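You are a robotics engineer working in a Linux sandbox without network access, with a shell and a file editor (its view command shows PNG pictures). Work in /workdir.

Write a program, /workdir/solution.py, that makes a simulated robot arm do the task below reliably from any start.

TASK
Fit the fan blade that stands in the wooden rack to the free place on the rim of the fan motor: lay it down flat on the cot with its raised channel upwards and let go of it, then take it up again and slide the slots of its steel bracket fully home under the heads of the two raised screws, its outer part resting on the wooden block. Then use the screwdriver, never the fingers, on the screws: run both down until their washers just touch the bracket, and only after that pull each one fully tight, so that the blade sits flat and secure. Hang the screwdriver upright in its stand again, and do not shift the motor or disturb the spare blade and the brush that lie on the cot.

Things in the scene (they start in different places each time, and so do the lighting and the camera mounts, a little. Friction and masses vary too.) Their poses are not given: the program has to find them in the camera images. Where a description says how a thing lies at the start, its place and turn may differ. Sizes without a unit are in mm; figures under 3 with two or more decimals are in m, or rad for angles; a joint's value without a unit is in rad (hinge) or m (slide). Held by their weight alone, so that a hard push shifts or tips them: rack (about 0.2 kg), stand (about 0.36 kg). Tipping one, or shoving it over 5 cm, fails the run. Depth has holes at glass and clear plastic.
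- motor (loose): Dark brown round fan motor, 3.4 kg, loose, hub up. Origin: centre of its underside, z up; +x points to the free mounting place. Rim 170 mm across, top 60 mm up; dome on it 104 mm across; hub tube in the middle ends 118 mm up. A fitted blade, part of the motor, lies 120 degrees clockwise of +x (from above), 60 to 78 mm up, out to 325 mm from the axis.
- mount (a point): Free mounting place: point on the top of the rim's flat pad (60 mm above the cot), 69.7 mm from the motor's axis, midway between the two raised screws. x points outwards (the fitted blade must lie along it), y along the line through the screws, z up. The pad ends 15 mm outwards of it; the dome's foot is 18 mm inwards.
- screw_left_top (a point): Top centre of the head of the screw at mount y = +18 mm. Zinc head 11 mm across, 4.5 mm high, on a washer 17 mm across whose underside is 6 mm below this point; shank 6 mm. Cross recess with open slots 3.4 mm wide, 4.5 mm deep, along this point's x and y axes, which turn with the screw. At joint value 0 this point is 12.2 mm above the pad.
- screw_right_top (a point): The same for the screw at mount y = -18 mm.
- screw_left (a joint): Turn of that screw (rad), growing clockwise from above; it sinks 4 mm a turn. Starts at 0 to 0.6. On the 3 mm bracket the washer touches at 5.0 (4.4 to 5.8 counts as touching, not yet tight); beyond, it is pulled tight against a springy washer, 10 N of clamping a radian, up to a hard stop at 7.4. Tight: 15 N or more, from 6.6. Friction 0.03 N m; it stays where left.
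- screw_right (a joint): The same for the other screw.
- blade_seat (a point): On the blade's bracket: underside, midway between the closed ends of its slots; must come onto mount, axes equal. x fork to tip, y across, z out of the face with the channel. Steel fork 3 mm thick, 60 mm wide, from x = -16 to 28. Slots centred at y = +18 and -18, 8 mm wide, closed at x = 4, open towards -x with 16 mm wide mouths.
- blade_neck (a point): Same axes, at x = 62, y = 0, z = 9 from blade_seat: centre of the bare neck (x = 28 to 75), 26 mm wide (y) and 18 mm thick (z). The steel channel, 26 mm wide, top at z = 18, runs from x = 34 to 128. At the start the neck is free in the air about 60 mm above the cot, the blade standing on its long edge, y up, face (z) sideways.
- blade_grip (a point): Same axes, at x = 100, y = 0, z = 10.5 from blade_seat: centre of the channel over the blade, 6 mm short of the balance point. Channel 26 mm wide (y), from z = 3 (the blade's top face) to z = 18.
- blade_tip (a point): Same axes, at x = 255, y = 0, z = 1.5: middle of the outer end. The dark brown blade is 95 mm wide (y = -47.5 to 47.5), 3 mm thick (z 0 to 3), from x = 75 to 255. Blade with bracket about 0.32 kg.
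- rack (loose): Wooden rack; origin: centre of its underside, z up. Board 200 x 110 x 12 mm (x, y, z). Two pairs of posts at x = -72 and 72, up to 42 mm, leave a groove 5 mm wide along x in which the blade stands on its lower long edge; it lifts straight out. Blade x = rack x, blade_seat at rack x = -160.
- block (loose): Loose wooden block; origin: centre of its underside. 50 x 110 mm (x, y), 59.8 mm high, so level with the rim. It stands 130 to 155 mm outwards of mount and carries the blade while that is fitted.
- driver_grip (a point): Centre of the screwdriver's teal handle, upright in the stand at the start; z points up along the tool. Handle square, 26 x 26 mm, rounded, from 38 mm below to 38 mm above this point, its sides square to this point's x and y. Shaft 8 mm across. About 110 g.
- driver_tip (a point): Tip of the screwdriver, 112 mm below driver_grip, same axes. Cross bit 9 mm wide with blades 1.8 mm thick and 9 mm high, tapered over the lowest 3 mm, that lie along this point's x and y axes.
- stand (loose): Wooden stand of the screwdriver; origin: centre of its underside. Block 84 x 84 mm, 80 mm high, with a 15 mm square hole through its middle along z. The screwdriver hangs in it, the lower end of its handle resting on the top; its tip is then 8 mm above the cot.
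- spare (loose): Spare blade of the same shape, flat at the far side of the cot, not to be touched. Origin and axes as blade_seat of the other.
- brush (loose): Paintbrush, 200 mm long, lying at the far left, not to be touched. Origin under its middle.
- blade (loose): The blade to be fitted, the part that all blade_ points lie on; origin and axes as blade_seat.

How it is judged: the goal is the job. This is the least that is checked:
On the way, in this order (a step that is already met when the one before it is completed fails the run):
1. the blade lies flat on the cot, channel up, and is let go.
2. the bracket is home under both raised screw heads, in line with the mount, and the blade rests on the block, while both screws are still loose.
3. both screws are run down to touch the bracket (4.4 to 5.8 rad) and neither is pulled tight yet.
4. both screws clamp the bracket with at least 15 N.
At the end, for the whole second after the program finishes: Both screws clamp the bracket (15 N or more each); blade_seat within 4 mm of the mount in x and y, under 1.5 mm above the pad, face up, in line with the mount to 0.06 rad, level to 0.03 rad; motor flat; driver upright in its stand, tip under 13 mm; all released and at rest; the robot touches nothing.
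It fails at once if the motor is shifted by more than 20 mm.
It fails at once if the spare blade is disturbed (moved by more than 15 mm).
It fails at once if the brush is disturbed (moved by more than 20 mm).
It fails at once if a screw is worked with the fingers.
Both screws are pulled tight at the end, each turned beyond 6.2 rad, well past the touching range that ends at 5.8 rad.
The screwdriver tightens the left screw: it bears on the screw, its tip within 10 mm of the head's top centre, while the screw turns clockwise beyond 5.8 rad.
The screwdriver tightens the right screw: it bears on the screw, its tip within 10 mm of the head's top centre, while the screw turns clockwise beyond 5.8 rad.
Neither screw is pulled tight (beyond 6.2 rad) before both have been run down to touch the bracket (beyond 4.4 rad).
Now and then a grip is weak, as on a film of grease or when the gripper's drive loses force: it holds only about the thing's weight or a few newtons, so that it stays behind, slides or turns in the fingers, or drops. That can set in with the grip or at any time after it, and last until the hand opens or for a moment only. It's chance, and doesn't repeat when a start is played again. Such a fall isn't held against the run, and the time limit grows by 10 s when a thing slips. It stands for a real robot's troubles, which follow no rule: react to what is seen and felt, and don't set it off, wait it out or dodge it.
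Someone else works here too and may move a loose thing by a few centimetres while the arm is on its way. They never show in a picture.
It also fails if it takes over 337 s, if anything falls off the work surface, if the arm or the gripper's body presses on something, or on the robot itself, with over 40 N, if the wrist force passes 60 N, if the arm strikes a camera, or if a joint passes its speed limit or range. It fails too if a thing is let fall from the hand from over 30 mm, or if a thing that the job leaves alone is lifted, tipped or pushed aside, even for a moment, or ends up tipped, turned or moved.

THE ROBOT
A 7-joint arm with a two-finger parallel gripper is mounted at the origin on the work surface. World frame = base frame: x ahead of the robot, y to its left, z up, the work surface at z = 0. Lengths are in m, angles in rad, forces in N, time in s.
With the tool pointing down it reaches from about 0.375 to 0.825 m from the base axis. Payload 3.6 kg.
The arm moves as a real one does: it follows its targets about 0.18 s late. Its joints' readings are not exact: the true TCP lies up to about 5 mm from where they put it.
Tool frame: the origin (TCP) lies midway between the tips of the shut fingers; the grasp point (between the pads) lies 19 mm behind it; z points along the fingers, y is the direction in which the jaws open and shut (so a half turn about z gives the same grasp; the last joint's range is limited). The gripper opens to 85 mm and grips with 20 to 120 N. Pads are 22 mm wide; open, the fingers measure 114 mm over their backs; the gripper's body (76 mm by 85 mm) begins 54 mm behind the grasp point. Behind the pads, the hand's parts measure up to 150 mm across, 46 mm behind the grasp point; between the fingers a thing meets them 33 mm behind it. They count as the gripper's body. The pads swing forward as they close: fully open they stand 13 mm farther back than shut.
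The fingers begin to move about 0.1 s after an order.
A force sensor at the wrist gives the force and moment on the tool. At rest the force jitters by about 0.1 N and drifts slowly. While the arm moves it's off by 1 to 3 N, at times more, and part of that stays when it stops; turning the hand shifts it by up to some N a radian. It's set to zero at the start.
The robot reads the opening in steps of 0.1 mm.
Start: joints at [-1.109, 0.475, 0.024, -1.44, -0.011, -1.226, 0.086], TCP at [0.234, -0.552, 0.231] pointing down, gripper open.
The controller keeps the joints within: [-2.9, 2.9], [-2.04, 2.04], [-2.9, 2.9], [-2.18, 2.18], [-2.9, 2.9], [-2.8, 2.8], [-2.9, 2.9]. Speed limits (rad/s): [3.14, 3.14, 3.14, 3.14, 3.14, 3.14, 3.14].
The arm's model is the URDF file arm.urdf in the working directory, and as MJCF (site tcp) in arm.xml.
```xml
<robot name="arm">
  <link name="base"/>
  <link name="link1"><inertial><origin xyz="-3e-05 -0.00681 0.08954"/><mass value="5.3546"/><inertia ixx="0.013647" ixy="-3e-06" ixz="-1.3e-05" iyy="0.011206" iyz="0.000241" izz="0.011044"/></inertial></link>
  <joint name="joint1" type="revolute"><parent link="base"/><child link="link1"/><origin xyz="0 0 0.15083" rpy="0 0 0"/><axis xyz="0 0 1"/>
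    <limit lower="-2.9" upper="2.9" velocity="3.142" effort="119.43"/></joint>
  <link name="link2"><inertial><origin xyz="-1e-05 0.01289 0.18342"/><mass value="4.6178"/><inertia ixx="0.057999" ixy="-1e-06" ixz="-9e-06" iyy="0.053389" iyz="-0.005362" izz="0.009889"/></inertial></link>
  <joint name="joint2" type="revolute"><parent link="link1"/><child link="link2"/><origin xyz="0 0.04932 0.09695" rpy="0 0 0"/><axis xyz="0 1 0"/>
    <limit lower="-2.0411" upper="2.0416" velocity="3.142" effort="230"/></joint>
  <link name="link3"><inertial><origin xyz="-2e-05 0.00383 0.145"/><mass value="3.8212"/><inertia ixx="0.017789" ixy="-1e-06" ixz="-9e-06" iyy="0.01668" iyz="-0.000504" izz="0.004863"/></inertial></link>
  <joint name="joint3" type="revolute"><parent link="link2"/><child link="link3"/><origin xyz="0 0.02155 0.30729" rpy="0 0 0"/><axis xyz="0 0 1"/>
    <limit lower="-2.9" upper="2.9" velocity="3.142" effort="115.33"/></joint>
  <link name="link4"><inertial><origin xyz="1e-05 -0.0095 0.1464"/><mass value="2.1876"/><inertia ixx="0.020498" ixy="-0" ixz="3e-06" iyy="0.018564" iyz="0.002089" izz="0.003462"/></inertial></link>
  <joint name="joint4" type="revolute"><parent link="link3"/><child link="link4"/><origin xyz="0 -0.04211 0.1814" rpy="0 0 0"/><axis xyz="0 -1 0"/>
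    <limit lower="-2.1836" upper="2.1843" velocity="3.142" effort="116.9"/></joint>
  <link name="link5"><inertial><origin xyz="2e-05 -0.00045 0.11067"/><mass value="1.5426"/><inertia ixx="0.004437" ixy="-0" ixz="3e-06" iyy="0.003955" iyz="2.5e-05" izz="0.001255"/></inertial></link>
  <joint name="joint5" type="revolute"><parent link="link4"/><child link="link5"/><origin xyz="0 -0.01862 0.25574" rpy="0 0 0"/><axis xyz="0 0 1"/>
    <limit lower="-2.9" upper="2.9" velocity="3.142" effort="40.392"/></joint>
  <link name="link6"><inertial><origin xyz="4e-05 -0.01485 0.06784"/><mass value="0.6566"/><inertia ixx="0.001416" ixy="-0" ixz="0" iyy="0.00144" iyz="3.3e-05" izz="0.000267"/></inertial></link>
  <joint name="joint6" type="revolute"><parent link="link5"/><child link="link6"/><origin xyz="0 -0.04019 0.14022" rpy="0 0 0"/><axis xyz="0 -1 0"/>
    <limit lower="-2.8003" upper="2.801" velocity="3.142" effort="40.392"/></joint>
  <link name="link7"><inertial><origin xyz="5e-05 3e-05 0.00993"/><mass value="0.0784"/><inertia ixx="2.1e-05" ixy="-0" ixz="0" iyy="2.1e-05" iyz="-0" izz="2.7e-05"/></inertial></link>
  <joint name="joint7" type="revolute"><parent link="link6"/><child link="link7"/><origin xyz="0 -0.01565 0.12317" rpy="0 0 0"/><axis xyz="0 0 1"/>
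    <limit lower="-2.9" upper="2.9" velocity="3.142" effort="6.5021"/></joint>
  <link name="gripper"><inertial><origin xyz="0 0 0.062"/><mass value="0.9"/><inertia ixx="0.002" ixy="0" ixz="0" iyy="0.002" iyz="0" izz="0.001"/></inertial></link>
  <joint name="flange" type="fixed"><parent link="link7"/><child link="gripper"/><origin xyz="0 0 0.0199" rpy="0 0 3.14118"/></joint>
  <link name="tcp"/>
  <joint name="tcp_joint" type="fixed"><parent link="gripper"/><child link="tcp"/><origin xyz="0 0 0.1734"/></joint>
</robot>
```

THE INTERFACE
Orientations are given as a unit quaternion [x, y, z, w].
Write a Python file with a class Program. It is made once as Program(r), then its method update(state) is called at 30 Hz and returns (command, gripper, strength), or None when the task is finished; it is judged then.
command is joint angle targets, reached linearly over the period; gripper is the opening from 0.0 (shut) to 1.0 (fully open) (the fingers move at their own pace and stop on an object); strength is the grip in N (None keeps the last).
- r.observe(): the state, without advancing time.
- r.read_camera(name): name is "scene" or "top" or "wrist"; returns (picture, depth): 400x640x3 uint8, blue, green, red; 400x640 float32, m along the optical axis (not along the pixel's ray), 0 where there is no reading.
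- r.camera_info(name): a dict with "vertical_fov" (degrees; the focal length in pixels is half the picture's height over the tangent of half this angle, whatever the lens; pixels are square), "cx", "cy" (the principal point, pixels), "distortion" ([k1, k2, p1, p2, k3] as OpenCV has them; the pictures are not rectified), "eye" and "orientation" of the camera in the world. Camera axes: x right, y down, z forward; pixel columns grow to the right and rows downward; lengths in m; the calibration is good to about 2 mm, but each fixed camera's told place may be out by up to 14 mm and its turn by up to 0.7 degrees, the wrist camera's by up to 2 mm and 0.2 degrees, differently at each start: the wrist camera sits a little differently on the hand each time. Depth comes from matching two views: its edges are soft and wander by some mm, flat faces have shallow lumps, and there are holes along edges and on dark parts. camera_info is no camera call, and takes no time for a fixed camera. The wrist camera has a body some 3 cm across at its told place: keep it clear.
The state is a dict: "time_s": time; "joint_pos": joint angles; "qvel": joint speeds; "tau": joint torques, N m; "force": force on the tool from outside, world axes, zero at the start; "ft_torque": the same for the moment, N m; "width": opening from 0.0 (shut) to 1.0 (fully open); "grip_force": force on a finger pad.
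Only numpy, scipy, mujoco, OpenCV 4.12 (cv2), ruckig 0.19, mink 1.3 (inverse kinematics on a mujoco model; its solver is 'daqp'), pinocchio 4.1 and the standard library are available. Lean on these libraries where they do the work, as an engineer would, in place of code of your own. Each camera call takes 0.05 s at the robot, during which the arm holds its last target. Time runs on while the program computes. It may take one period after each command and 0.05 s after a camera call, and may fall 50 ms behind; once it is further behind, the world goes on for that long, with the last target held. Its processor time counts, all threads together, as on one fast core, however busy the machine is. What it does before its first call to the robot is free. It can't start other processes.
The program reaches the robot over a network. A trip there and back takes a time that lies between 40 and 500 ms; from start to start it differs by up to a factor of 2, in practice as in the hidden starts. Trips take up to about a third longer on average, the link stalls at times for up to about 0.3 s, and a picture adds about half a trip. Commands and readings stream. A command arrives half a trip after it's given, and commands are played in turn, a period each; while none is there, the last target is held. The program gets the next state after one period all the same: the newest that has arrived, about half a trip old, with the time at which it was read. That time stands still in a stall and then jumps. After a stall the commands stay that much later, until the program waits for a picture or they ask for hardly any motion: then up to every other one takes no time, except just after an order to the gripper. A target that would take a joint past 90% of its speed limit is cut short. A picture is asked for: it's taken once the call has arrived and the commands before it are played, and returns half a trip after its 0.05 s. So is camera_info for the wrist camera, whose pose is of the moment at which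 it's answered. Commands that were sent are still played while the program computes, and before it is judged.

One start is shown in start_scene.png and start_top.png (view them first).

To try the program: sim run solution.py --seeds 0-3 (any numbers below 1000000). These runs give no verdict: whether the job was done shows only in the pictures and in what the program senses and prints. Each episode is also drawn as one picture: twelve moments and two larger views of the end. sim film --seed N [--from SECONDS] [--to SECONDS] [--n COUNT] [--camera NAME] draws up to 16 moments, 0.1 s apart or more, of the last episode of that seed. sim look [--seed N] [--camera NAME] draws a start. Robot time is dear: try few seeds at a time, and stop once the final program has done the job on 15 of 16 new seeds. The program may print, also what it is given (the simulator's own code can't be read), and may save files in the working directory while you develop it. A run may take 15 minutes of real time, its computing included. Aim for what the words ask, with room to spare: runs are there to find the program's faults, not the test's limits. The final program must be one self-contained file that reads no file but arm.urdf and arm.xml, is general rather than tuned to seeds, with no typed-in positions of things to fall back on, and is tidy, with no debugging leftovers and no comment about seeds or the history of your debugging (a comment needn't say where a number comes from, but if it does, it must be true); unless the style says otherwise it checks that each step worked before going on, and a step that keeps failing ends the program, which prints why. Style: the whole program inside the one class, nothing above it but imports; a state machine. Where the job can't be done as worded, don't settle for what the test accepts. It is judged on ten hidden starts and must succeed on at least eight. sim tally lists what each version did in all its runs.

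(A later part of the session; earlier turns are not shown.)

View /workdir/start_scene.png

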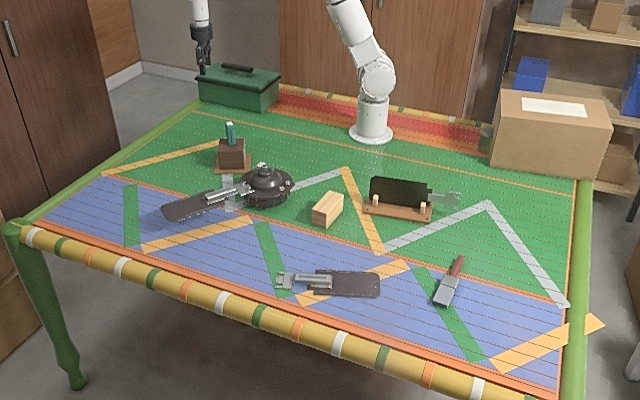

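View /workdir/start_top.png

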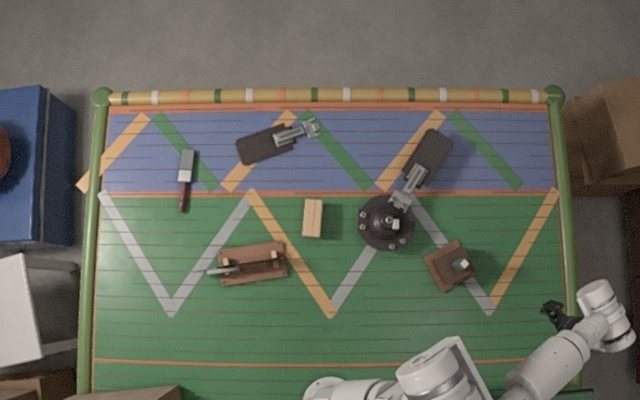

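```bash
cd /workdir; cat > solution.py <<'E'
from collections import Counter, deque
from types import SimpleNamespace

import cv2
import mink
import mujoco
import numpy as np
import ruckig
from scipy import ndimage, optimize
from scipy.spatial.transform import Rotation


class Program:
    """Fits the fan blade to the motor and screws it down.

    A state machine: every state_* method is a generator that yields once per control period and
    returns the name of the next state. Poses are 4 x 4 matrices in the frame given by the joint
    readings; heights are measured from the cot as the same picture shows it. Units: m, rad, N, s.
    """

    PERIOD = 1 / 30
    MAX_TRIES = 4

    # Hand
    JAW_SPAN = 0.085
    CRUISE_HEIGHT = 0.23
    WRIST_RANGE = 2.8

    # Blade
    BLADE_WIDTH = 0.095
    BLADE_THICKNESS = 0.003
    BALANCE_X = 0.106
    CHANNEL_X = 0.081
    CHANNEL_SIZE = (0.094, 0.026)
    CHANNEL_TOP = 0.018
    PINCH_DEPTH = 0.019
    LEAN = np.radians(55)

    # Motor and screws
    MOUNT_RADIUS = 0.0697
    PAD_HEIGHT = 0.060
    SCREW_Y = (0.018, -0.018)
    SCREW_TOP = 0.0122
    RECESS_DEPTH = 0.0045
    SINK_PER_RAD = 0.004 / (2 * np.pi)
    TOUCH_TURN = 5.05
    STOP_TURN = 7.4
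    BIT_PLAY = 0.18

    # Screwdriver
    STAND_HEIGHT = 0.080
    HANDLE_TOP = 0.156
    HANGING_TIP = 0.008
    TIP_REACH = 0.105

    def __init__(self, r):
        self.robot = r
        model = mujoco.MjModel.from_xml_path("arm.xml")
        self.arm = mink.Configuration(model)
        self.tcp_task = mink.FrameTask("tcp", "site", position_cost=1.0, orientation_cost=0.5)
        self.elbow_task = mink.PostureTask(model, cost=[0, 0, 0.005, 0, 0, 0, 0])
        self.elbow_task.set_target(np.zeros(7))
        self.limits = [mink.ConfigurationLimit(model, min_distance_from_limits=0.03)]

        self.readings = deque(maxlen=10)
        self.command = None
        self.opening = self.JAW_SPAN
        self.strength = 60.0
        self.force_zero = np.zeros(3)
        self.tries = Counter()
        self.machine = self.run("survey")

        self.lenses = {}
        self.camera_in_hand = None
        self.occupied = None
        self.mount = None
        self.screws = None
        self.turns = np.full(2, 0.3)
        self.blade = None
        self.blade_in_hand = None
        self.site = None
        self.stand = None
        self.tip = None

    # ------------------------------------------------------------------ state machine

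    def update(self, state):
        self.readings.append(state)
        if self.command is None:
            self.command = np.array(state["joint_pos"])
        try:
            next(self.machine)
        except StopIteration:
            return None
        return self.command.copy(), self.opening / self.JAW_SPAN, self.strength

    def run(self, state):
        try:
            while state != "done":
                self.say(state)
                state = yield from getattr(self, "state_" + state)()
            self.say("done: blade fitted, both screws tight, screwdriver in its stand")
        except RuntimeError as reason:
            self.say(f"gave up in {state}: {reason}")

    def retry(self, reason, state):
        """Names the state that deals with a failure; ends the program if it keeps coming back."""
        self.tries[reason] += 1
        if self.tries[reason] >= self.MAX_TRIES:
            raise RuntimeError(f"{reason} ({self.MAX_TRIES} times)")
        self.say(reason)
        return state

    def say(self, text):
        print(f"[{self.readings[-1]['time_s']:5.1f} s] {text}")

    # ------------------------------------------------------------------ states: finding things

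    def state_survey(self):
        """Gets the rough layout from the top camera."""
        yield from self.wait(0.2)
        self.lenses = {name: self.robot.camera_info(name) for name in ("top", "wrist")}
        self.camera_in_hand = np.linalg.inv(self.hand()) @ self.told_pose("wrist")
        if not self.find_layout(self.take_view("top")):
            return self.retry("motor, stand or rack not seen from above", "survey")
        return "calibrate"

    def state_calibrate(self):
        """Sees the screws from opposite sides, which gives the wrist camera's offset on the hand."""
        yaw = self.yaw_of(self.mount)
        yield from self.travel(self.down(self.mount[:2, 3], 0.20, yaw + np.pi))
        view = yield from self.look()
        self.mount[2, 3] = view.cot(self.mount[:2, 3]) + self.PAD_HEIGHT
        if not self.find_screws(view):
            return self.retry("the raised screws are not in sight", "calibrate")
        above = self.mount[:2, 3].copy()
        seen = []
        for heading in (yaw + np.pi, yaw):
            yield from self.move(self.down(above, 0.16, heading))
            view = yield from self.look()
            self.mount[2, 3] = view.cot(above) + self.PAD_HEIGHT
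            if not self.find_screws(view):
                return self.retry("the raised screws are not in sight", "calibrate")
            seen.append(self.mount[:2, 3].copy())
        error = np.append((seen[1] - seen[0]) / 2, 0)
        if np.linalg.norm(error) > 0.006:
            return self.retry("the two views of the screws disagree", "calibrate")
        self.camera_in_hand[:3, 3] -= view.hand[:3, :3].T @ error
        self.mount[:3, 3] -= error
        return "take_from_rack"

    # ------------------------------------------------------------------ states: blade

    def state_take_from_rack(self):
        """Pinches the standing blade's upper edge over its balance point and lifts it out."""
        for height in (0.27, 0.15):
            yaw = self.easiest_yaw(self.blade[:2, 3], self.yaw_of(self.blade), np.pi)
            yield from self.travel(self.down(self.at(self.blade, 0.125)[:2], height, yaw))
            view = yield from self.look()
            if not self.find_standing_blade(view):
                return self.retry("the blade is not in sight in the rack", "take_from_rack")
        pinch = self.at(self.blade, self.BALANCE_X, self.BLADE_WIDTH / 2 - self.PINCH_DEPTH,
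                        self.BLADE_THICKNESS / 2)
        grasp = self.down(pinch[:2], pinch[2], self.easiest_yaw(pinch, self.yaw_of(self.blade), np.pi))
        self.blade_in_hand = np.linalg.inv(grasp) @ self.blade
        self.site = self.choose_site()
        self.opening = 0.05
        yield from self.move(self.raised(grasp, 0.04))
        yield from self.tare()
        if (yield from self.move(grasp, 0.04, until=lambda: self.force()[2] > 6)):
            yield from self.rise(0.06)
            return self.retry("the fingers met something above the rack", "take_from_rack")
        yield from self.settle()
        yield from self.grip(80)
        if self.holds(self.BLADE_THICKNESS):
            yield from self.rise(0.015, 0.05)
            yield from self.settle()
            if self.holds(self.BLADE_THICKNESS) and self.force()[2] < -2:
                return "lay_down"
            yield from self.move(grasp, 0.03, until=lambda: self.force()[2] > 4)
        yield from self.release(0.05)
        yield from self.rise(0.06)
        return self.retry("the blade did not come out of the rack", "take_from_rack")

    def state_lay_down(self):
        """Stands the leaning blade on its edge, then lowers the other edge on the lower finger."""
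        hand_on_blade = np.linalg.inv(self.blade_in_hand)
        leaning = self.leaning(self.site, self.LEAN) @ hand_on_blade
        yield from self.rise(0.055)
        yield from self.move(self.raised(leaning, 0.08))
        yield from self.move(self.raised(leaning, 0.012), 0.15)
        yield from self.tare()
        if not self.holds(self.BLADE_THICKNESS):
            yield from self.rise(0.1)
            return self.retry("the blade slipped out of the fingers", "find_blade")
        yield from self.move(self.raised(leaning, -0.005), 0.005, until=lambda: self.force()[2] > 1.2)
        start = self.target()
        edge = self.at(self.leaning(self.site, self.LEAN), self.BALANCE_X, self.BLADE_WIDTH / 2)
        upwards = start[:3, 1] * np.sign(start[2, 1])
        for gap in np.linspace(self.BLADE_THICKNESS, 0.056, 36):
            self.opening = gap
            shift = upwards * (gap - self.BLADE_THICKNESS) / 2 + start[:3, 2] * self.pad_setback(gap)
            yield from self.step(self.shifted(start, shift))
        start = self.shifted(leaning, shift)
        lowest = np.arcsin((self.PINCH_DEPTH * np.sin(self.LEAN) + 0.010) / self.BLADE_WIDTH)
        for share in self.profile(0.8, 2.0):
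            lean = self.LEAN + share * (lowest - self.LEAN)
            lowered = self.at(self.leaning(self.site, lean), self.BALANCE_X, self.BLADE_WIDTH / 2)
            yield from self.step(self.shifted(start, lowered - edge))
        yield from self.move(self.shifted(self.target(), 0.028 * self.site[:3, 1]), 0.02)
        yield from self.wait(0.3)
        yield from self.rise(0.09)
        self.blade = self.site
        return "find_blade"

    def state_find_blade(self):
        """Looks for the blade where it was last known to be."""
        self.opening = self.JAW_SPAN
        yield from self.travel(self.down(self.at(self.blade, self.BALANCE_X)[:2], self.blade[2, 3] + 0.12,
                                         self.yaw_of(self.blade) + np.pi))
        view = yield from self.look()
        if not self.find_flat_blade(view, 0.0):
            return self.retry("the blade does not lie channel up", "find_blade")
        return "take_by_channel"

    def state_take_by_channel(self):
        """Grips the channel at the balance point, the camera over the fork."""
        hand_on_blade = self.down((self.BALANCE_X - 0.002, 0), 0.006, np.pi)
        self.blade_in_hand = np.linalg.inv(hand_on_blade)
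        grasp = self.blade @ hand_on_blade
        self.opening = 0.055
        yield from self.move(self.raised(grasp, 0.03))
        yield from self.tare()
        if (yield from self.move(grasp, 0.025, until=lambda: self.force()[2] > 6)):
            yield from self.rise(0.06)
            return self.retry("the fingers met something above the blade", "find_blade")
        yield from self.settle()
        yield from self.grip(90)
        if self.holds(self.CHANNEL_SIZE[1]):
            yield from self.rise(0.015, 0.05)
            yield from self.settle()
            if self.holds(self.CHANNEL_SIZE[1]) and self.force()[2] < -2:
                return "carry_to_mount"
            yield from self.move(grasp, 0.02, until=lambda: self.force()[2] > 4)
        yield from self.release(0.055)
        yield from self.rise(0.06)
        return self.retry("the blade did not come up with the hand", "find_blade")

    def state_carry_to_mount(self):
        """Brings the fork beside the screws and has a fresh look at them."""
        yield from self.rise(0.10 - self.target()[2, 3])
        yield from self.move(self.hand_for_seat(0.04, 0.075, 0.045))
        yield from self.move(self.hand_for_seat(-0.025, 0.075, 0.045))
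        view = yield from self.look()
        if not self.holds(self.CHANNEL_SIZE[1]):
            return self.retry("the blade slipped out of the fingers", "find_blade")
        if not self.find_screws(view):
            return self.retry("the raised screws are not in sight", "carry_to_mount")
        yield from self.move(self.hand_for_seat(0.028, 0, 0.035))
        return "slide_home"

    def state_slide_home(self):
        """Feels for the pad's height, then slides the fork in between pad and washers."""
        yield from self.move(self.hand_for_seat(0.028, 0, 0.006), 0.06)
        yield from self.tare()
        touch = yield from self.feel(self.hand_for_seat(0.028, 0, -0.004), 0.004, 2.0)
        if touch is None:
            raise RuntimeError("no touch")
        level = touch[2, 3] - self.hand_for_seat(0, 0, 0)[2, 3]
        yield from self.move(self.hand_for_seat(0.030, 0, level + 0.007), 0.03)
        yield from self.settle()
        for x in (0.029, 0.026):
            yield from self.move(self.hand_for_seat(x, 0, level + 0.0015), 0.01)
            yield from self.settle()
        yield from self.tare()

        def blocked():
            return self.force() @ self.mount[:3, 0] > 4

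        if not (yield from self.move(self.hand_for_seat(0.003, 0, level + 0.0015), 0.008, until=blocked)):
            yield from self.move(self.hand_for_seat(-0.007, 0, level + 0.0015), 0.003, until=blocked)
        yield from self.wait(0.5)
        yield from self.move(self.raised(self.target(), -0.0015), 0.005)
        yield from self.wait(0.4)
        yield from self.release(0.05)
        yield from self.rise(0.05)
        return "check_fit"

    def state_check_fit(self):
        """Checks in a picture that the blade lies home and in line."""
        self.opening = self.JAW_SPAN
        yield from self.travel(self.down(self.at(self.mount, 0.055, -0.01)[:2], 0.16, self.yaw_of(self.mount)))
        view = yield from self.look()
        self.blade = self.mount
        if not (self.find_screws(view) and self.find_flat_blade(view, self.PAD_HEIGHT)):
            raise RuntimeError("not seen")
        offset = np.linalg.inv(self.mount) @ self.blade
        self.say(f"seat {offset[:3, 3] * 1e3} {self.yaw_of(offset):.3f}")
        return "take_driver"

    # ------------------------------------------------------------------ states: screws

    def state_take_driver(self):
        """Grips the handle on two of its flats and draws the screwdriver out of the stand."""
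        self.opening = self.JAW_SPAN
        handle = self.stand
        for height in (0.25, 0.20):
            yaw = self.easiest_yaw(handle[:2, 3], self.yaw_of(handle), np.pi / 2)
            yield from self.travel(self.down(handle[:2, 3], height, yaw))
            view = yield from self.look()
            handle = self.find_handle(view) if self.find_stand(view) else None
            if handle is None:
                return self.retry("the screwdriver is not in sight in its stand", "take_driver")
        grasp = self.down(handle[:2, 3], self.stand[2, 3] + self.HANGING_TIP + self.TIP_REACH,
                          self.easiest_yaw(handle[:2, 3], self.yaw_of(handle), np.pi / 2))
        self.opening = 0.06
        yield from self.move(self.raised(grasp, 0.055))
        yield from self.tare()
        yield from self.move(grasp, 0.05, until=lambda: self.force()[2] > 6)
        yield from self.look()
        yield from self.grip(60)
        self.tip = np.array([0, 0, self.TIP_REACH])
        yield from self.rise(0.03, 0.05)
        yield from self.look()
        yield from self.rise(0.11)
        yield from self.look()
        yield from self.move(self.hand_for_tip(self.at(self.mount, z=0.085), self.yaw_of(self.mount)))
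        self.bracket_level = None
        return "inspect_screws"

    def state_inspect_screws(self):
        """Reads both screws' turns from a picture and picks the next stroke."""
        yaw = self.yaw_of(self.mount)
        yield from self.move(self.hand_for_tip(self.at(self.mount, z=0.030), yaw))
        view = yield from self.look()
        if not self.find_screws(view):
            return self.retry("the screws are not in sight", "inspect_screws")
        if self.bracket_level is None:
            yield from self.move(self.hand_for_tip(self.at(self.mount, 0.004, z=0.008), yaw), 0.06)
            yield from self.tare()
            touch = yield from self.feel(self.raised(self.target(), -0.01), 0.003, 2.0)
            self.bracket_level = touch[2, 3]
            self.tip[2] = touch[2, 3] - self.mount[2, 3] - 0.003
            self.say(f"tip {self.tip}")
            yield from self.rise(0.022)
        if self.turns.min() < 4.8:
            self.job = int(np.argmax(self.turns < 4.8)), self.TOUCH_TURN
        elif self.turns.min() < 7.0:
            self.job = int(np.argmax(self.turns < 7.0)), self.STOP_TURN
        else:
            return "hang_driver"
        return "turn_screw"

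    def state_turn_screw(self):
        """Sets the bit in the recess and turns it as far as wanted, or as the wrist allows."""
        index, goal = self.job
        top = self.screw_top(index)
        bearing = np.arctan2(top[1], top[0])
        cross = self.yaw_of(self.mount) - self.turns[index]
        wanted = goal - self.turns[index] + self.BIT_PLAY
        ideal = bearing + min(wanted / 2, self.WRIST_RANGE - np.pi / 4)
        yaw = ideal + self.wrap(cross - ideal, np.pi / 2)
        stroke = min(wanted, yaw - bearing + self.WRIST_RANGE)
        entry = self.hand_for_tip(top, yaw)
        yield from self.move(self.raised(entry, 0.015))
        yield from self.move(self.raised(entry, 0.002), 0.04)
        yield from self.tare()
        touch = yield from self.feel(self.raised(entry, -0.008), 0.003, 2.5)
        depth = entry[2, 3] - touch[2, 3]
        self.say(f"depth {depth * 1e3:.2f} {self.force()} stroke {stroke}")
        if depth < 0.0035:
            yield from self.rise(0.02)
            return self.retry("the bit did not enter the recess", "inspect_screws")
        seated = self.at(self.target(), *self.tip)

        def turned(angle):
            sunk = max(angle - self.BIT_PLAY, 0) * self.SINK_PER_RAD
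            return self.hand_for_tip(seated - [0, 0, sunk], yaw - angle)

        if goal == self.STOP_TURN:
            yield from self.move(turned(stroke - 0.2), spin=1.3)
            yield from self.wait(0.6)
            zero = self.mean("ft_torque")[2]
            yield from self.move(turned(stroke + 0.15), spin=0.06, until=lambda: self.mean("ft_torque")[2] - zero > 0.1)
            stroke = (yaw - self.yaw_of(self.target())) % (2 * np.pi)
        else:
            yield from self.move(turned(stroke), spin=1.3)
        yield from self.wait(0.3)
        yield from self.move(turned(stroke - self.BIT_PLAY))
        self.turns[index] += stroke - self.BIT_PLAY
        self.say(f"expect {self.turns}")
        yield from self.rise(0.022)
        return "inspect_screws"

    def state_hang_driver(self):
        """Lowers the screwdriver into the stand until its handle rests on the top."""
        yaw = self.easiest_yaw(self.stand[:2, 3], self.yaw_of(self.stand), np.pi / 2)
        yield from self.rise(0.145 - self.at(self.target(), *self.tip)[2])
        yield from self.move(self.hand_for_tip(self.at(self.stand, z=0.145), yaw) @ self.frame((-0.04, 0, 0)))
        view = yield from self.look()
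        if not self.find_stand(view):
            return self.retry("the stand is not in sight", "hang_driver")
        mouth = self.hand_for_tip(self.at(self.stand, z=self.STAND_HEIGHT), yaw)
        yield from self.move(self.raised(mouth, 0.006))
        yield from self.look()
        yield from self.tare()
        if (yield from self.feel(self.raised(mouth, -0.012), 0.01, 2.5)) is not None:
            return self.retry("the tip missed the stand's hole", "hang_driver")
        yield from self.move(self.raised(mouth, -0.062), 0.05, until=lambda: self.force()[2] > 3)
        yield from self.feel(self.raised(mouth, -0.08), 0.005, 1.5)
        yield from self.release(0.07)
        yield from self.rise(0.09)
        view = yield from self.look()
        self.find_stand(view)
        self.find_handle(view)
        return "done"

    # ------------------------------------------------------------------ task geometry

    def hand_for_seat(self, x, y, z):
        """Hand pose that puts the held blade's seat at this offset from the mount."""
        return self.mount @ self.frame((x, y, z)) @ np.linalg.inv(self.blade_in_hand)

    def hand_for_tip(self, point, yaw):
        """Hand pose that puts the held screwdriver's tip on a point."""
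        return self.down(point[:2], point[2], yaw) @ self.frame(-self.tip)

    def screw_top(self, index):
        return self.at(self.mount, 0, self.SCREW_Y[index], self.SCREW_TOP - self.turns[index] * self.SINK_PER_RAD)

    def leaning(self, flat, angle):
        """Pose of a blade tipped up from lying flat about its -y edge."""
        half = self.BLADE_WIDTH / 2
        return flat @ self.frame((0, -half, 0), roll=angle) @ self.frame((0, half, 0))

    def choose_site(self):
        """The free, reachable place nearest the rack on which the blade can be laid flat."""
        cells = self.cot_cells()
        rack = self.frame(self.at(self.blade, 0.160), self.yaw_of(self.blade))
        on_rack = (np.abs((cells - rack[:2, 3]) @ rack[:2, :2]) < (0.10, 0.055)).all(-1)
        room = ndimage.distance_transform_edt(~(self.occupied | on_rack)) * self.CELL
        under_blade = np.mgrid[-0.12:0.151:0.03, -0.045:0.046:0.03].reshape(2, -1).T
        under_hand = np.mgrid[-0.04:0.041:0.04, 0.07:0.161:0.03].reshape(2, -1).T
        footprint = np.vstack([under_blade, under_hand])
        centres = cells[::4, ::4][room[::4, ::4] > 0.07]
        centres = centres[np.abs(np.linalg.norm(centres, axis=1) - 0.56) < 0.14]
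        start = self.at(self.blade, self.BALANCE_X)
        options = []
        for turn in np.radians(np.arange(-180, 180, 15)):
            yaw = self.yaw_of(self.blade) + turn
            covered = centres[:, None] + footprint @ self.frame(yaw=yaw)[:2, :2].T
            clearance = room[self.cell_of(covered)].min(1)
            turning = abs(turn) + abs(self.wrap(yaw - self.yaw_of(self.mount)))
            for centre in centres[clearance > 0.035]:
                way = np.linalg.norm(centre - start[:2]) + 0.5 * np.linalg.norm(centre - self.mount[:2, 3])
                options.append((way + 0.05 * turning + 0.02 * abs(turn), *centre, yaw))
        cot = start[2] - self.BLADE_WIDTH / 2 - 0.012
        for _, x, y, yaw in sorted(options)[:600]:
            site = self.frame((x, y, cot), yaw) @ self.frame((-self.BALANCE_X, 0, 0))
            leaning = self.leaning(site, self.LEAN) @ np.linalg.inv(self.blade_in_hand)
            withdrawn = self.shifted(leaning, 0.06 * site[:3, 1] - (0, 0, 0.04))
            if all(map(self.reachable, (self.down((x, y), 0, yaw + np.pi), withdrawn, leaning))):
                return site
        raise RuntimeError("no free place on the cot to lay the blade down")

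    # ------------------------------------------------------------------ perception

    CELL = 0.005
    GRID_HALF = 200

    def cot_cells(self):
        """Centres of the cells of the map of the cot."""
        axis = (np.arange(2 * self.GRID_HALF + 1) - self.GRID_HALF) * self.CELL
        return np.stack(np.meshgrid(axis, axis, indexing="ij"), -1)

    def cell_of(self, xy):
        index = np.clip(np.rint(xy / self.CELL).astype(int) + self.GRID_HALF, 0, 2 * self.GRID_HALF)
        return index[..., 0], index[..., 1]

    def told_pose(self, name):
        pose = self.frame(self.lenses[name]["eye"])
        pose[:3, :3] = Rotation.from_quat(self.lenses[name]["orientation"]).as_matrix()
        return pose

    def look(self):
        yield from self.settle()
        return self.take_view("wrist")

    def take_view(self, name):
        """A picture with each pixel's ray, world point and height above the cot (NaN in holes)."""
        picture, depth = self.robot.read_camera(name)
        hand = self.forward(self.robot.observe()["joint_pos"])
        lens = self.lenses[name]
        if "rays" not in lens:
            rows, columns = depth.shape
            focal = rows / 2 / np.tan(np.radians(lens["vertical_fov"]) / 2)
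            lens["matrix"] = np.array([[focal, 0, lens["cx"]], [0, focal, lens["cy"]], [0, 0, 1]])
            pixels = np.dstack(np.meshgrid(np.arange(columns), np.arange(rows))).astype(float)
            flat = cv2.undistortPoints(pixels.reshape(-1, 1, 2), lens["matrix"], np.array(lens["distortion"]))
            lens["rays"] = np.dstack([flat.reshape(rows, columns, 2), np.ones(depth.shape)])
        camera = hand @ self.camera_in_hand if name == "wrist" else self.told_pose(name)
        rays = lens["rays"] @ camera[:3, :3].T
        points = camera[:3, 3] + rays * np.where(depth > 0, depth, np.nan)[..., None]
        sample = points[::4, ::4][np.abs(points[::4, ::4, 2]) < 0.035]
        plane = np.zeros(3)
        if len(sample) > 300:
            basis = np.c_[sample[:, :2], np.ones(len(sample))]
            plane[2] = np.median(sample[:, 2])
            for band in (0.006, 0.003, 0.002) if name == "wrist" else (0.02, 0.01, 0.008):
                near = np.abs(basis @ plane - sample[:, 2]) < band
                plane = np.linalg.lstsq(basis[near], sample[near, 2], rcond=None)[0]

        def cot(xy):
            return xy @ plane[:2] + plane[2]

        return SimpleNamespace(picture=picture, lens=lens, hand=hand, camera=camera, rays=rays, points=points,
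                               cot=cot, height=points[..., 2] - cot(points[..., :2]))

    @staticmethod
    def on_level(view, pixels, z):
        """Where these pixels' rays meet the level z."""
        rays, eye = view.rays[pixels], view.camera[:3, 3]
        return eye[:2] + rays[..., :2] * (z - eye[2]) / rays[..., 2:]

    @staticmethod
    def blobs(mask, least):
        """Connected parts of a mask, largest first; pinholes do not split them, specks are dropped."""
        solid = cv2.morphologyEx(mask.astype(np.uint8), cv2.MORPH_CLOSE, np.ones((3, 3)))
        solid = cv2.morphologyEx(solid, cv2.MORPH_OPEN, np.ones((5, 5)))
        count, labels, stats, _ = cv2.connectedComponentsWithStats(solid)
        order = sorted(range(1, count), key=lambda label: -stats[label, cv2.CC_STAT_AREA])
        return [(labels == label) & mask for label in order if stats[label, cv2.CC_STAT_AREA] >= least]

    def rectangle(self, xy):
        """Centre, yaw of the long side and (long, short) size of the rectangle that the points fill."""
        rough = np.radians(cv2.minAreaRect((xy * 1000).astype(np.float32))[2])
        xy = xy[::1 + len(xy) // 4000]

        def bounds(yaw):
            return np.percentile(xy @ self.frame(yaw=yaw)[:2, :2], (1, 99), axis=0)

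        yaw = optimize.minimize_scalar(lambda angle: np.ptp(bounds(angle), axis=0).prod(), method="bounded",
                                       bounds=(rough - 0.12, rough + 0.12), options={"xatol": 1e-3}).x
        size = np.ptp(bounds(yaw), axis=0) / 0.98
        centre = self.frame(yaw=yaw)[:2, :2] @ bounds(yaw).mean(0)
        return (centre, yaw, size) if size[0] >= size[1] else (centre, yaw + np.pi / 2, size[::-1])

    def find_layout(self, view):
        """Rough places of mount, stand and blade, and a map of what is in the way on the cot."""
        cells = self.cot_cells()
        usable = (view.height > -0.03) & ~ndimage.binary_dilation(view.height > 0.19, iterations=6)
        where = self.cell_of(view.points[usable][:, :2])
        height = np.full(cells.shape[:2], -1.0)
        np.maximum.at(height, where, view.height[usable])
        colour = np.zeros(height.shape + (3,))
        colour[where] = view.picture[usable]
        gap, nearest = ndimage.distance_transform_edt(height < -0.5, return_indices=True)
        height, colour, unseen = height[tuple(nearest)], colour[tuple(nearest)], gap > 4
        dark = (colour[..., 2] > 0.9 * colour.max(-1)) & (colour.max(-1) < np.median(colour[~unseen].max(-1)))
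        self.occupied = (unseen | (ndimage.gaussian_filter(height, 1.5) > 0.010)
                         | ndimage.binary_opening(dark, iterations=2))

        tall = (height > 0.035) & ~unseen
        radius = np.hypot(*np.mgrid[-24:25, -24:25]) * self.CELL

        def island(mask, surroundings, inner, outer):
            disc, ring = radius < inner, np.abs(radius - outer) < 0.01
            score = (cv2.filter2D(mask.astype(float), -1, disc / disc.sum())
                     - cv2.filter2D(surroundings.astype(float), -1, ring / ring.sum()))
            return cells.reshape(-1, 2)[score.argmax()], score.max()

        motor, motor_score = island(tall & (height < 0.125), tall | unseen, 0.085, 0.105)

        def strip(yaw, start, end, half_width):
            along, across = np.moveaxis((cells - motor) @ self.frame(yaw=yaw)[:2, :2], -1, 0)
            return (along > start) & (along < end) & (np.abs(across) < half_width)

        spokes = cells[tall & (height < 0.075)] - motor
        spokes = spokes[np.abs(np.linalg.norm(spokes, axis=1) - 0.24) < 0.085]
        bearings = np.arctan2(spokes[:, 1], spokes[:, 0])
        if motor_score < 0.5 or len(bearings) < 200:
            return False
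        fitted = max(bearings[::5], key=lambda b: np.sum(np.abs(self.wrap(bearings - b)) < 0.18))
        spread = self.wrap(bearings - fitted)
        fitted += spread[np.abs(spread) < 0.26].mean()
        yaw = fitted + 2 * np.pi / 3
        self.mount = self.frame((*motor, self.PAD_HEIGHT), yaw) @ self.frame((self.MOUNT_RADIUS, 0, 0))

        tall &= (np.linalg.norm(cells - motor, axis=-1) > 0.10) & ~strip(fitted, 0, 0.35, 0.065)
        stand, stand_score = island(tall & (height > 0.072), tall | unseen, 0.04, 0.09)
        self.stand = self.frame((*stand, 0))

        tall &= np.linalg.norm(cells - stand, axis=-1) > 0.10
        thin = tall & ~ndimage.binary_dilation(ndimage.binary_opening(tall, radius[20:29, 20:29] < 0.021),
                                               iterations=5)
        thin &= (np.abs(np.linalg.norm(cells, axis=-1) - 0.58) < 0.26) & ~ndimage.binary_dilation(unseen, iterations=8)
        densest = cells.reshape(-1, 2)[ndimage.gaussian_filter(thin.astype(float), 6).argmax()]
        ridge = cells[thin & (np.linalg.norm(cells - densest, axis=-1) < 0.2)]
        if stand_score < 0.3 or len(ridge) < 20:
            return False
        dx, dy = cv2.fitLine((ridge * 1000).astype(np.float32), cv2.DIST_L1, 0, 0.01, 0.01)[:2, 0]
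        sign = 1 if (ridge.mean(0) - densest) @ (dx, dy) > 0 else -1
        self.blade = self.frame((*densest, 0.06), np.arctan2(sign * dy, sign * dx)) @ self.frame((-self.CHANNEL_X, 0, 0))
        return True

    def find_standing_blade(self, view):
        """Finds the blade in the rack by the upper side of its channel and by its upper edge."""
        for blob in self.blobs(np.abs(view.height - 0.0725) < 0.004, 500):
            centre, yaw, size = self.rectangle(view.points[blob][:, :2])
            if abs(size[0] - self.CHANNEL_SIZE[0]) > 0.012 or abs(size[1] - 0.017) > 0.008:
                continue
            local = (view.points[..., :2] - centre) @ self.frame(yaw=yaw)[:2, :2]
            edge = local[(np.abs(view.height - 0.103) < 0.008) & (np.abs(local) < (0.19, 0.03)).all(-1)]
            if len(edge) < 20:
                continue
            if np.median(edge[:, 0]) < 0:
                yaw, local = yaw + np.pi, -local
            board = (np.abs(view.height - 0.012) < 0.003) & (np.abs(local - (0.079, 0.008)) < (0.125, 0.07)).all(-1)
            parts = self.blobs(board, 1500)
            if not parts:
                continue
            middle, board_yaw, board_size = self.rectangle(view.points[np.any(parts, axis=0)][:, :2])
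            yaw += self.wrap(board_yaw - yaw, np.pi / 2)
            across = self.frame(yaw=yaw)[:2, 1]
            to_groove = (middle - centre) @ across if abs(board_size[1] - 0.110) < 0.006 else 0.009
            groove = centre + across * to_groove
            self.blade = (self.frame((*groove, view.cot(groove) + 0.012 + self.BLADE_WIDTH / 2), yaw, roll=np.pi / 2)
                          @ self.frame((-self.CHANNEL_X, 0, -self.BLADE_THICKNESS / 2)))
            return True
        return False

    def find_flat_blade(self, view, level):
        """Finds the blade lying channel up at this height by the top of its channel."""
        for blob in self.blobs(np.abs(view.height - level - self.CHANNEL_TOP) < 0.005, 500):
            centre, yaw, size = self.rectangle(view.points[blob][:, :2])
            if (np.abs(size - self.CHANNEL_SIZE) > (0.010, 0.007)).any():
                continue
            yaw = self.yaw_of(self.blade) + self.wrap(yaw - self.yaw_of(self.blade), np.pi)
            self.blade = self.frame((*centre, view.cot(centre) + level), yaw) @ self.frame((-self.CHANNEL_X, 0, 0))
            return True
        return False

    def find_screws(self, view):
        """Updates the mount and the screws' turns (each to the nearest quarter turn) from a picture."""
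        grey = cv2.cvtColor(view.picture, cv2.COLOR_BGR2GRAY).astype(np.float32)
        pitch, half = 0.0005, 140
        level = self.SCREW_TOP - self.RECESS_DEPTH - self.turns.mean() * self.SINK_PER_RAD
        grid = np.moveaxis(np.mgrid[-half:half + 1, -half:half + 1], 0, -1) * pitch
        to_camera = np.linalg.inv(view.camera) @ self.mount
        spots = grid.reshape(-1, 2) @ to_camera[:3, :2].T + self.at(to_camera, z=level)
        pixels = self.project(view, spots).reshape(grid.shape).astype(np.float32)
        plan = cv2.remap(grey, pixels, None, cv2.INTER_LINEAR)
        on_rim = cv2.remap((np.abs(view.height - 0.069) < 0.009).astype(np.float32), pixels, None, cv2.INTER_LINEAR)
        radius = np.hypot(*np.mgrid[-16:17, -16:17]) * pitch
        head = np.clip(radius, 0.002, 0.007).astype(np.float32)
        likeness = cv2.matchTemplate(plan, head, cv2.TM_CCOEFF_NORMED, mask=(radius < 0.008).astype(np.float32))
        likeness = np.pad(np.nan_to_num(likeness, posinf=0, neginf=0), 16) * (cv2.blur(on_rim, (21, 21)) > 0.6)
        best = (0, None, None)
        for turn in np.arange(-0.3, 0.31, 0.025):
            reach = self.frame(yaw=turn)[:2, 1] * self.SCREW_Y[0]
            shift = np.rint(reach / pitch).astype(int)
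            pair = np.minimum(np.roll(likeness, shift, (0, 1)), np.roll(likeness, -shift, (0, 1)))
            if pair.max() > best[0]:
                best = (pair.max(), grid.reshape(-1, 2)[pair.argmax()], reach)
        score, middle, reach = best
        if score < 0.2:
            return False
        left, right = (self.fit_head(view, grey, self.at(self.mount, *(middle + side * reach))[:2],
                                     self.screw_top(index)[2]) for index, side in enumerate((1, -1)))
        if min(left.quality, right.quality) < 0.45 or abs(np.linalg.norm(left.xy - right.xy) - 0.036) > 0.0015:
            return False
        dx, dy = left.xy - right.xy
        yaw = np.arctan2(-dx, dy)
        self.mount = self.frame((*(left.xy + right.xy) / 2, self.mount[2, 3]), yaw)
        self.turns += self.wrap(yaw - np.array([left.yaw, right.yaw]) - self.turns, np.pi / 2)
        return True

    @staticmethod
    def project(view, points):
        """Pixels of points given in the camera's frame."""
        return cv2.projectPoints(points, np.zeros(3), np.zeros(3), view.lens["matrix"],
                                 np.array(view.lens["distortion"]))[0][:, 0]

    def fit_head(self, view, grey, xy, top):
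        """Fits a drawing of a screw head (four lugs, dark recess, washer) to the picture."""
        patch = np.linalg.norm(self.on_level(view, ..., top - self.RECESS_DEPTH) - xy, axis=-1) < 0.0078
        layers = np.array([self.on_level(view, patch, z) - xy for z in top - np.linspace(0, self.RECESS_DEPTH, 5)]) * 1000
        shades = grey[patch]

        def inside(margin_mm):
            return 0.5 + 0.5 * np.tanh(margin_mm / 0.4)

        def misfit(guess):
            local = (layers - guess[:2]) @ self.frame(yaw=guess[2])[:2, :2]
            lugs = inside(1.7 - np.abs(np.abs(local) - 3.4)).prod(-1)
            hidden = lugs.max(0)
            recess = inside(5.6 - np.linalg.norm(local[-1], axis=-1))
            parts = np.c_[lugs[0], hidden - lugs[0], (1 - hidden) * (1 - recess), np.ones(len(shades))]
            return parts @ optimize.nnls(parts, shades)[0] - shades

        start = min((np.array([0, 0, yaw]) for yaw in np.arange(1, 1 + np.pi / 2, 0.15)),
                    key=lambda guess: np.sum(misfit(guess) ** 2))
        fit = optimize.least_squares(misfit, start, x_scale=(1, 1, 0.2), ftol=1e-4, max_nfev=20)
        return SimpleNamespace(xy=xy + fit.x[:2] / 1000, yaw=fit.x[2], quality=1 - fit.fun.var() / shades.var())

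    def find_stand(self, view):
        """Finds the stand by its square top."""
        near = np.linalg.norm(view.points[..., :2] - self.stand[:2, 3], axis=-1) < 0.15
        for blob in self.blobs(near & (np.abs(view.height - self.STAND_HEIGHT) < 0.004), 2500):
            centre, yaw, size = self.rectangle(view.points[blob][:, :2])
            if np.abs(size - 0.084).max() < 0.006:
                self.stand = self.frame((*centre, view.cot(centre)), yaw)
                return True
        return False

    def find_handle(self, view):
        """Pose of the pale cap of the handle that hangs in the stand, or None."""
        near = np.linalg.norm(view.points[..., :2] - self.stand[:2, 3], axis=-1) < 0.03
        top = ndimage.binary_closing(near & (np.abs(view.height - self.HANDLE_TOP) < 0.008), iterations=2)
        if top.sum() < 300:
            return None
        red = view.picture[..., 2]
        pale = ndimage.binary_dilation(top, iterations=6) & (red > 0.75 * np.percentile(red[top], 80))
        for blob in self.blobs(pale, 200):
            z = self.stand[2, 3] + self.HANDLE_TOP
            centre, yaw, size = self.rectangle(self.on_level(view, blob, z))
            if size[0] < 0.03 and size[0] - size[1] < 0.003:
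                return self.frame((*centre, z), yaw)
        return None

    # ------------------------------------------------------------------ sensing

    def mean(self, key, count=3):
        return np.mean([reading[key] for reading in list(self.readings)[-count:]], axis=0)

    def hand(self):
        return self.forward(self.readings[-1]["joint_pos"])

    def target(self):
        return self.forward(self.command)

    def force(self):
        return self.mean("force") - self.force_zero

    def gap(self):
        return self.readings[-1]["width"] * self.JAW_SPAN

    def holds(self, thickness):
        return -0.002 < self.gap() - thickness < 0.003

    def stalled(self):
        return self.readings[-1]["time_s"] == self.readings[-3]["time_s"]

    # ------------------------------------------------------------------ motion

    def forward(self, joints):
        self.arm.update(np.array(joints))
        return self.arm.get_transform_frame_to_world("tcp", "site").as_matrix()

    def inverse(self, pose, start):
        self.arm.update(np.array(start))
        self.tcp_task.set_target(mink.SE3.from_matrix(pose))
        for _ in range(20):
            change = mink.solve_ik(self.arm, [self.tcp_task, self.elbow_task], 1.0, "daqp", damping=1e-6,
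                                   limits=self.limits)
            largest = np.abs(change).max()
            self.arm.integrate_inplace(change, 0.4 / max(largest, 0.4))
            if largest < 1e-3:
                break
        return self.arm.q.copy()

    def reachable(self, pose):
        bearing = np.arctan2(pose[1, 3], pose[0, 3])
        twist = self.wrap(bearing - self.yaw_of(pose))
        if abs(twist) > 2.6:
            return False
        joints = self.inverse(pose, (bearing, 0.5, 0, -1.6, 0, -1.1, twist))
        return (np.abs(self.forward(joints) - pose).max() < 1e-3 and joints[5] < -0.4
                and (np.abs(joints) < (2.7, 1.9, 0.1, 2.12, 2.0, 2.2, 2.7)).all())

    def profile(self, rate, acceleration):
        """Smooth progress from 0 to 1, a value per period."""
        request = ruckig.InputParameter(1)
        request.current_position, request.target_position = [0.0], [1.0]
        request.max_velocity, request.max_acceleration = [rate], [acceleration]
        request.max_jerk = [8 * acceleration]
        path = ruckig.Trajectory(1)
        ruckig.Ruckig(1).calculate(request, path)
        times = np.linspace(0, path.duration, int(path.duration / self.PERIOD) + 2)[1:]
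        return [path.at_time(time)[0][0] for time in times]

    def step(self, pose):
        """Commands a nearby pose, over several periods if a joint would otherwise go too fast."""
        start, end = self.command, self.inverse(pose, self.command)
        count = int(np.abs(end - start).max() / (2.3 * self.PERIOD)) + 1
        for self.command in np.linspace(start, end, count + 1)[1:]:
            yield

    def move(self, goal, speed=0.3, spin=1.8, until=None):
        """Moves the hand to a pose, turning it the way round that the last joint allows.

        Short moves are straight, long ones curve round the base. Returns whether `until` stopped it.
        """
        ends = (self.target(), goal)
        places = np.array([pose[:3, 3] for pose in ends])
        polar = np.array([(np.hypot(x, y), np.arctan2(y, x)) for x, y, _ in places])
        yaws = polar[:, 1] + self.wrap(np.array([self.yaw_of(pose) for pose in ends]) - polar[:, 1])
        first, last = (Rotation.from_euler("z", -yaw) * Rotation.from_matrix(pose[:3, :3])
                       for yaw, pose in zip(yaws, ends))
        tilt = (first.inv() * last).as_rotvec()
        length = max(np.linalg.norm(places[1] - places[0]), 1e-4)
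        angle = max(np.ptp(yaws), np.ptp(yaws - polar[:, 1]), 2 * np.linalg.norm(tilt), 1e-3)
        for share in self.profile(min(speed / length, spin / angle), min(0.7 / length, 4.0 / angle)):
            while until and self.stalled():
                yield
            if until and until():
                return True
            mix = np.array([1 - share, share])
            pose = self.frame(mix @ places, mix @ yaws)
            if length > 0.15:
                radius, bearing = mix @ polar
                pose[:2, 3] = radius * np.cos(bearing), radius * np.sin(bearing)
            pose[:3, :3] = pose[:3, :3] @ (first * Rotation.from_rotvec(share * tilt)).as_matrix()
            yield from self.step(pose)
        return False

    def rise(self, distance, speed=0.2):
        yield from self.move(self.raised(self.target(), distance), speed)

    def travel(self, goal):
        """Moves the empty hand, above everything on the cot if it has far to go."""
        start = self.target()
        if np.linalg.norm(goal[:2, 3] - start[:2, 3]) > 0.12:
            if start[2, 3] < self.CRUISE_HEIGHT - 0.035:
                yield from self.rise(self.CRUISE_HEIGHT - start[2, 3])
            if goal[2, 3] < self.CRUISE_HEIGHT - 0.035:
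                yield from self.move(self.raised(goal, self.CRUISE_HEIGHT - goal[2, 3]))
        yield from self.move(goal)

    def feel(self, goal, speed, force):
        """Lowers the hand until something pushes back; returns the pose there, or None."""
        def pushed():
            return self.force()[2] > force

        stopped = yield from self.move(goal, speed, until=pushed)
        if not stopped:
            yield from self.settle(1.0)
        return self.hand() if stopped or pushed() else None

    def wait(self, seconds):
        for _ in range(round(seconds / self.PERIOD)):
            yield

    def settle(self, patience=2.5):
        """Waits until the arm has reached its target."""
        goal = self.target()
        for _ in range(round(patience / self.PERIOD)):
            yield
            error = np.abs(self.hand() - goal)
            if error[:3, 3].max() < 0.0003 and error[:3, :3].max() < 0.002:
                return

    def tare(self):
        yield from self.settle()
        yield from self.wait(0.15)
        self.force_zero = self.mean("force", 6)

    def grip(self, strength):
        self.opening, self.strength = 0.0, strength
        start = self.gap()
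        for _ in range(round(3 / self.PERIOD)):
            yield
            steady = np.ptp([reading["width"] for reading in self.readings]) < 0.003
            if steady and self.gap() < start - 0.003 and not self.stalled():
                return

    def release(self, opening):
        self.opening = opening
        for _ in range(round(2 / self.PERIOD)):
            yield
            if self.gap() > opening - 0.004:
                return

    # ------------------------------------------------------------------ poses

    @staticmethod
    def frame(place=(0, 0, 0), yaw=0.0, pitch=0.0, roll=0.0):
        pose = np.eye(4)
        pose[:3, :3] = Rotation.from_euler("ZYX", (yaw, pitch, roll)).as_matrix()
        pose[:3, 3] = place
        return pose

    def down(self, xy, z, yaw):
        """Pose of the hand pointing down, its camera on the side given by yaw."""
        return self.frame((*xy, z), yaw, roll=np.pi)

    def shifted(self, pose, offset):
        return self.frame(offset) @ pose

    def raised(self, pose, distance):
        return self.shifted(pose, (0, 0, distance))

    def easiest_yaw(self, place, yaw, symmetry):
        """Of the equivalent yaws, the one that keeps the last joint nearest its middle."""
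        bearing = np.arctan2(place[1], place[0])
        return bearing + self.wrap(yaw - bearing, symmetry)

    @staticmethod
    def at(pose, x=0.0, y=0.0, z=0.0):
        return pose[:3] @ (x, y, z, 1)

    @staticmethod
    def yaw_of(pose):
        return np.arctan2(pose[1, 0], pose[0, 0])

    @staticmethod
    def wrap(angle, period=2 * np.pi):
        return (angle + period / 2) % period - period / 2
E
cat > tail.py <<'E'

import pickle, copy
np.set_printoptions(precision=4,suppress=True,linewidth=160)
Base=Program
class Program(Base):
    def __init__(s,r):
        s.L=[];s.V=[];s.S=[]
        class R:
            def read_camera(_,n):
                s.raw=r.read_camera(n);return s.raw
            observe=staticmethod(r.observe);camera_info=staticmethod(r.camera_info)
        super().__init__(R())
    def say(s,t):
        s.S.append((s.readings[-1]['time_s'],t));super().say(t)
    def note(s,*a): s.S.append((s.readings[-1]['time_s'],'     '+' '.join(map(str,a))))
    def take_view(s,n):
        v=super().take_view(n)
        s.V.append(dict(name=n,raw=s.raw,q=s.robot.observe()['joint_pos'],t=s.readings[-1]['time_s'],att={k:copy.deepcopy(x) for k,x in vars(s).items() if isinstance(x,np.ndarray) and x.size<50}))
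        s.note('view',len(s.V)-1);return v
    def fit_head(s,*a):
        o=super().fit_head(*a);s.Q=getattr(s,'Q',[])[-1:]+[o];return o
    def update(s,st):
        try:o=super().update(st)
        except Exception:
            import traceback;print(traceback.format_exc());o=None
        s.L.append((st,s.command.copy(),s.opening))
        if o is None or (st['time_s']>334 and len(s.L)%60==0):
            n='d/r_%d.pkl'%(s.lenses['top']['eye'][0]*1e6);print('LOG',n)
            pickle.dump(dict(L=s.L,V=s.V,S=s.S,lenses={k:{a:b for a,b in v.items() if a!='rays'} for k,v in s.lenses.items()}),open(n,'wb'))
        return o
def _w(n,att):
    def f(s,*a,**k):
        o=getattr(Base,n)(s,*a,**k);T=getattr(s,att) if att else o
        s.note(n,o if att else '',*((T[:3,3]*1e3,Rotation.from_matrix(T[:3,:3]).as_euler('ZYX')) if getattr(T,'shape',0)==(4,4) else (T,)),*((s.turns,[round(q.quality,2) for q in s.Q],round(1e3*np.linalg.norm(s.Q[0].xy-s.Q[1].xy),2)) if n=='find_screws' and hasattr(s,'Q') else ()));return o
    setattr(Program,n,f)
for n in dir(Base):
    if n.startswith('find_') or n=='choose_site':_w(n,dict(find_screws='mount',find_layout='blade',find_standing_blade='blade',find_flat_blade='blade',find_stand='stand').get(n))
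E
cat > go.sh <<'E'
#!/bin/bash
# usage: go.sh seeds [extra file]
cat solution.py tail.py $2 > dev.py; sim run dev.py --seeds $1 > out.txt
awk '/^seed [0-9]+:/{s=$2+0} /LOG d/{system("[ -f "$2" ] && mv "$2" d/run"s".pkl")}' out.txt
grep -vE '^ +\[ *[0-9.]+ s\] [a-z_]+$|LOG|printed:' out.txt
E
chmod +x go.sh
cat >> u.py <<'E'
def load(n): return pickle.load(open(f'd/run{n}.pkl','rb'))
def story(n):
    for t,s in load(n)['S']:print(f'{t:6.1f}',s)
def replay(D,i):
    import solution
    v=D['V'][i]
    class R:
        def read_camera(s,n):return v['raw']
        def observe(s):return {'joint_pos':v['q']}
    p=solution.Program(R());p.lenses=D['lenses']
    for k,x in v['att'].items():setattr(p,k,x.copy())
    return p,p.take_view(v['name'])
def trace(n,a,b,k=3):
    for st,q,o in load(n)['L'][::k]:
        if a<=st['time_s']<=b:print(f"{st['time_s']:.2f}",(fk(q)[:3,3]*1e3).round(1),(fk(st['joint_pos'])[:3,3]*1e3).round(1),'q7 %.3f %.3f'%(q[6],st['joint_pos'][6]),st['force'].round(1),st['ft_torque'].round(2),'%.1f %.0f'%(st['width']*85,st['grip_force']))
def sheet(I,n=3,f='m.png'):
    I=list(I)
    while len(I)%n:I.append(I[0]*0)
    cv2.imwrite(f,np.vstack([np.hstack(I[i:i+n]) for i in range(0,len(I),n)]))
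def views(n,idx):
    V=load(n)['V'];sheet([cv2.putText(V[i]['raw'][0].copy(),f"{i} t={V[i]['t']:.0f}",(5,20),0,.7,(255,255,255),2) for i in idx if i<len(V)])
E
cat > t2.py <<'E'
from u import *
import time
pics,log=pickle.load(open('d/p1.pkl','rb'))
for f in ['326116','344559','356658','353517']:
    o=pickle.load(open(f'd/s_{f}.pkl','rb'));q=o['st']['joint_pos']
    D=dict(lenses={c:o[c][1] for c in('top','wrist')},V=[dict(name='top',raw=o['top'][0],q=q,att={})])
    p,v=replay(D,0);t=time.time();print(p.find_layout(v),p.mount[:3,3],p.yaw_of(p.mount),p.stand[:2,3],p.blade[:2,3],p.yaw_of(p.blade),time.time()-t)
att=dict(mount=p.mount,stand=p.stand,blade=p.blade,occupied=p.occupied,camera_in_hand=np.linalg.inv(fk(q))@camT(o['wrist'][1]));att['mount'][2,3]=.057
for k,x in pics.items():
    D['V']=[dict(name='wrist',raw=x[0],q=x[2]['joint_pos'],att=att)];p,v=replay(D,0);t=time.time()
    if k[0]=='m':
        fh=p.fit_head;p.fit_head=lambda *a:(lambda o:(print('   ',o),o)[1])(fh(*a))
        print(k,p.find_screws(v),p.mount[:3,3]*1e3,p.yaw_of(p.mount),p.turns,time.time()-t)
    if k[0]=='s':print(k,p.find_stand(v),p.stand[:3,3],p.yaw_of(p.stand));h=p.find_handle(v);print(h[:3,3],p.yaw_of(h))
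    if k[0]=='r':
        ok=p.find_standing_blade(v);print(k,ok,p.blade[:3,3],p.yaw_of(p.blade))
        if ok:
            pin=p.at(p.blade,.106,.03);p.blade_in_hand=np.linalg.inv(p.down(pin[:2],pin[2],p.yaw_of(p.blade)+np.pi))@p.blade;s=p.choose_site();print(p.at(s,.106),p.yaw_of(s),time.time()-t)
E
python3 t2.py
```

```text
True [0.5706 0.0195 0.06  ] 1.4899958890759635 [ 0.465 -0.345] [0.4248 0.3309] -1.6295372247695923 0.11285543441772461
True [ 0.5797 -0.0748  0.06  ] 1.2084725158046574 [ 0.51  -0.315] [0.4308 0.3908] -1.6421040296554565 0.09444332122802734
True [ 0.5137 -0.1158  0.06  ] 1.4454460383909482 [ 0.475 -0.395] [0.3988 0.3358] -1.494024395942688 0.09472990036010742
True [ 0.5793 -0.0768  0.06  ] 1.1366640591491346 [ 0.465 -0.355] [0.39  0.451] -1.5707963705062866 0.09650707244873047
st1 True [ 0.4649 -0.3536 -0.0037] 3.0448669684068648
[ 0.4632 -0.354   0.1523] 0.02880616043691911
st2 True [ 0.4664 -0.3536 -0.0033] 1.482860527827966
[ 0.4624 -0.3553  0.1527] 1.5710848227893748
    namespace(xy=array([ 0.5576, -0.0702]), yaw=np.float64(2.3079394859759725), quality=np.float64(0.8840372492796631))
    namespace(xy=array([ 0.5906, -0.0851]), yaw=np.float64(2.3275228605433416), quality=np.float64(0.8671941900801566))
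m0 True [574.1038 -77.68    57.    ] 1.148069461298662 [0.4109 0.3913] 0.08188343048095703
    namespace(xy=array([ 0.5577, -0.0703]), yaw=np.float64(2.30329473755921), quality=np.float64(0.8480317341695591))
    namespace(xy=array([ 0.5907, -0.0852]), yaw=np.float64(2.323235354727975), quality=np.float64(0.8617162318048832))
m1 True [574.1987 -77.7686  57.    ] 1.1476128656540943 [0.4151 0.3952] 0.0791022777557373
    namespace(xy=array([ 0.5577, -0.0703]), yaw=np.float64(2.3069882435553795), quality=np.float64(0.794697708098166))
    namespace(xy=array([ 0.5909, -0.0853]), yaw=np.float64(2.3271009291214404), quality=np.float64(0.8117252432394941))
m2 True [574.3047 -77.7924  57.    ] 1.1481992320402725 [0.412  0.3919] 0.07894206047058105
    namespace(xy=array([ 0.5603, -0.0839]), yaw=np.float64(1.3142608508403195), quality=np.float64(0.5521995281272567))
    namespace(xy=array([ 0.5962, -0.0934]), yaw=np.float64(1.2182379092902467), quality=np.float64(0.23583761044795415))
m3 False [579.3174 -76.7657  57.    ] 1.1366640591491346 [0.3 0.3] 0.10353779792785645
    namespace(xy=array([ 0.5574, -0.0659]), yaw=np.float64(2.311132292262386), quality=np.float64(0.7903280303363813))
    namespace(xy=array([ 0.5905, -0.0808]), yaw=np.float64(2.3274970030124256), quality=np.float64(0.8070996011979514))
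m4 True [573.9624 -73.3682  57.    ] 1.1461696267341241 [0.4058 0.3895] 0.0782012939453125
    namespace(xy=array([ 0.5577, -0.0661]), yaw=np.float64(2.3078603684931034), quality=np.float64(0.8515263107342603))
    namespace(xy=array([ 0.5907, -0.081 ]), yaw=np.float64(2.3207510343356557), quality=np.float64(0.8540274921807728))
m5 True [574.2093 -73.5374  57.    ] 1.1466287397055015 [0.4096 0.3967] 0.07575416564941406
r0 False [0.39  0.451 0.06 ] -1.5707963705062866
r1 True [0.3897 0.4546 0.0561] -1.5919250987770257
[ 0.26    0.46   -0.0034] 0.5024700036161696 0.07329845428466797
r2 True [0.3878 0.4561 0.0566] -1.5724221564253675
[ 0.36    0.52   -0.0029] 0.26017355816867865 0.065704345703125
r3 False [0.39  0.451 0.06 ] -1.5707963705062866
```

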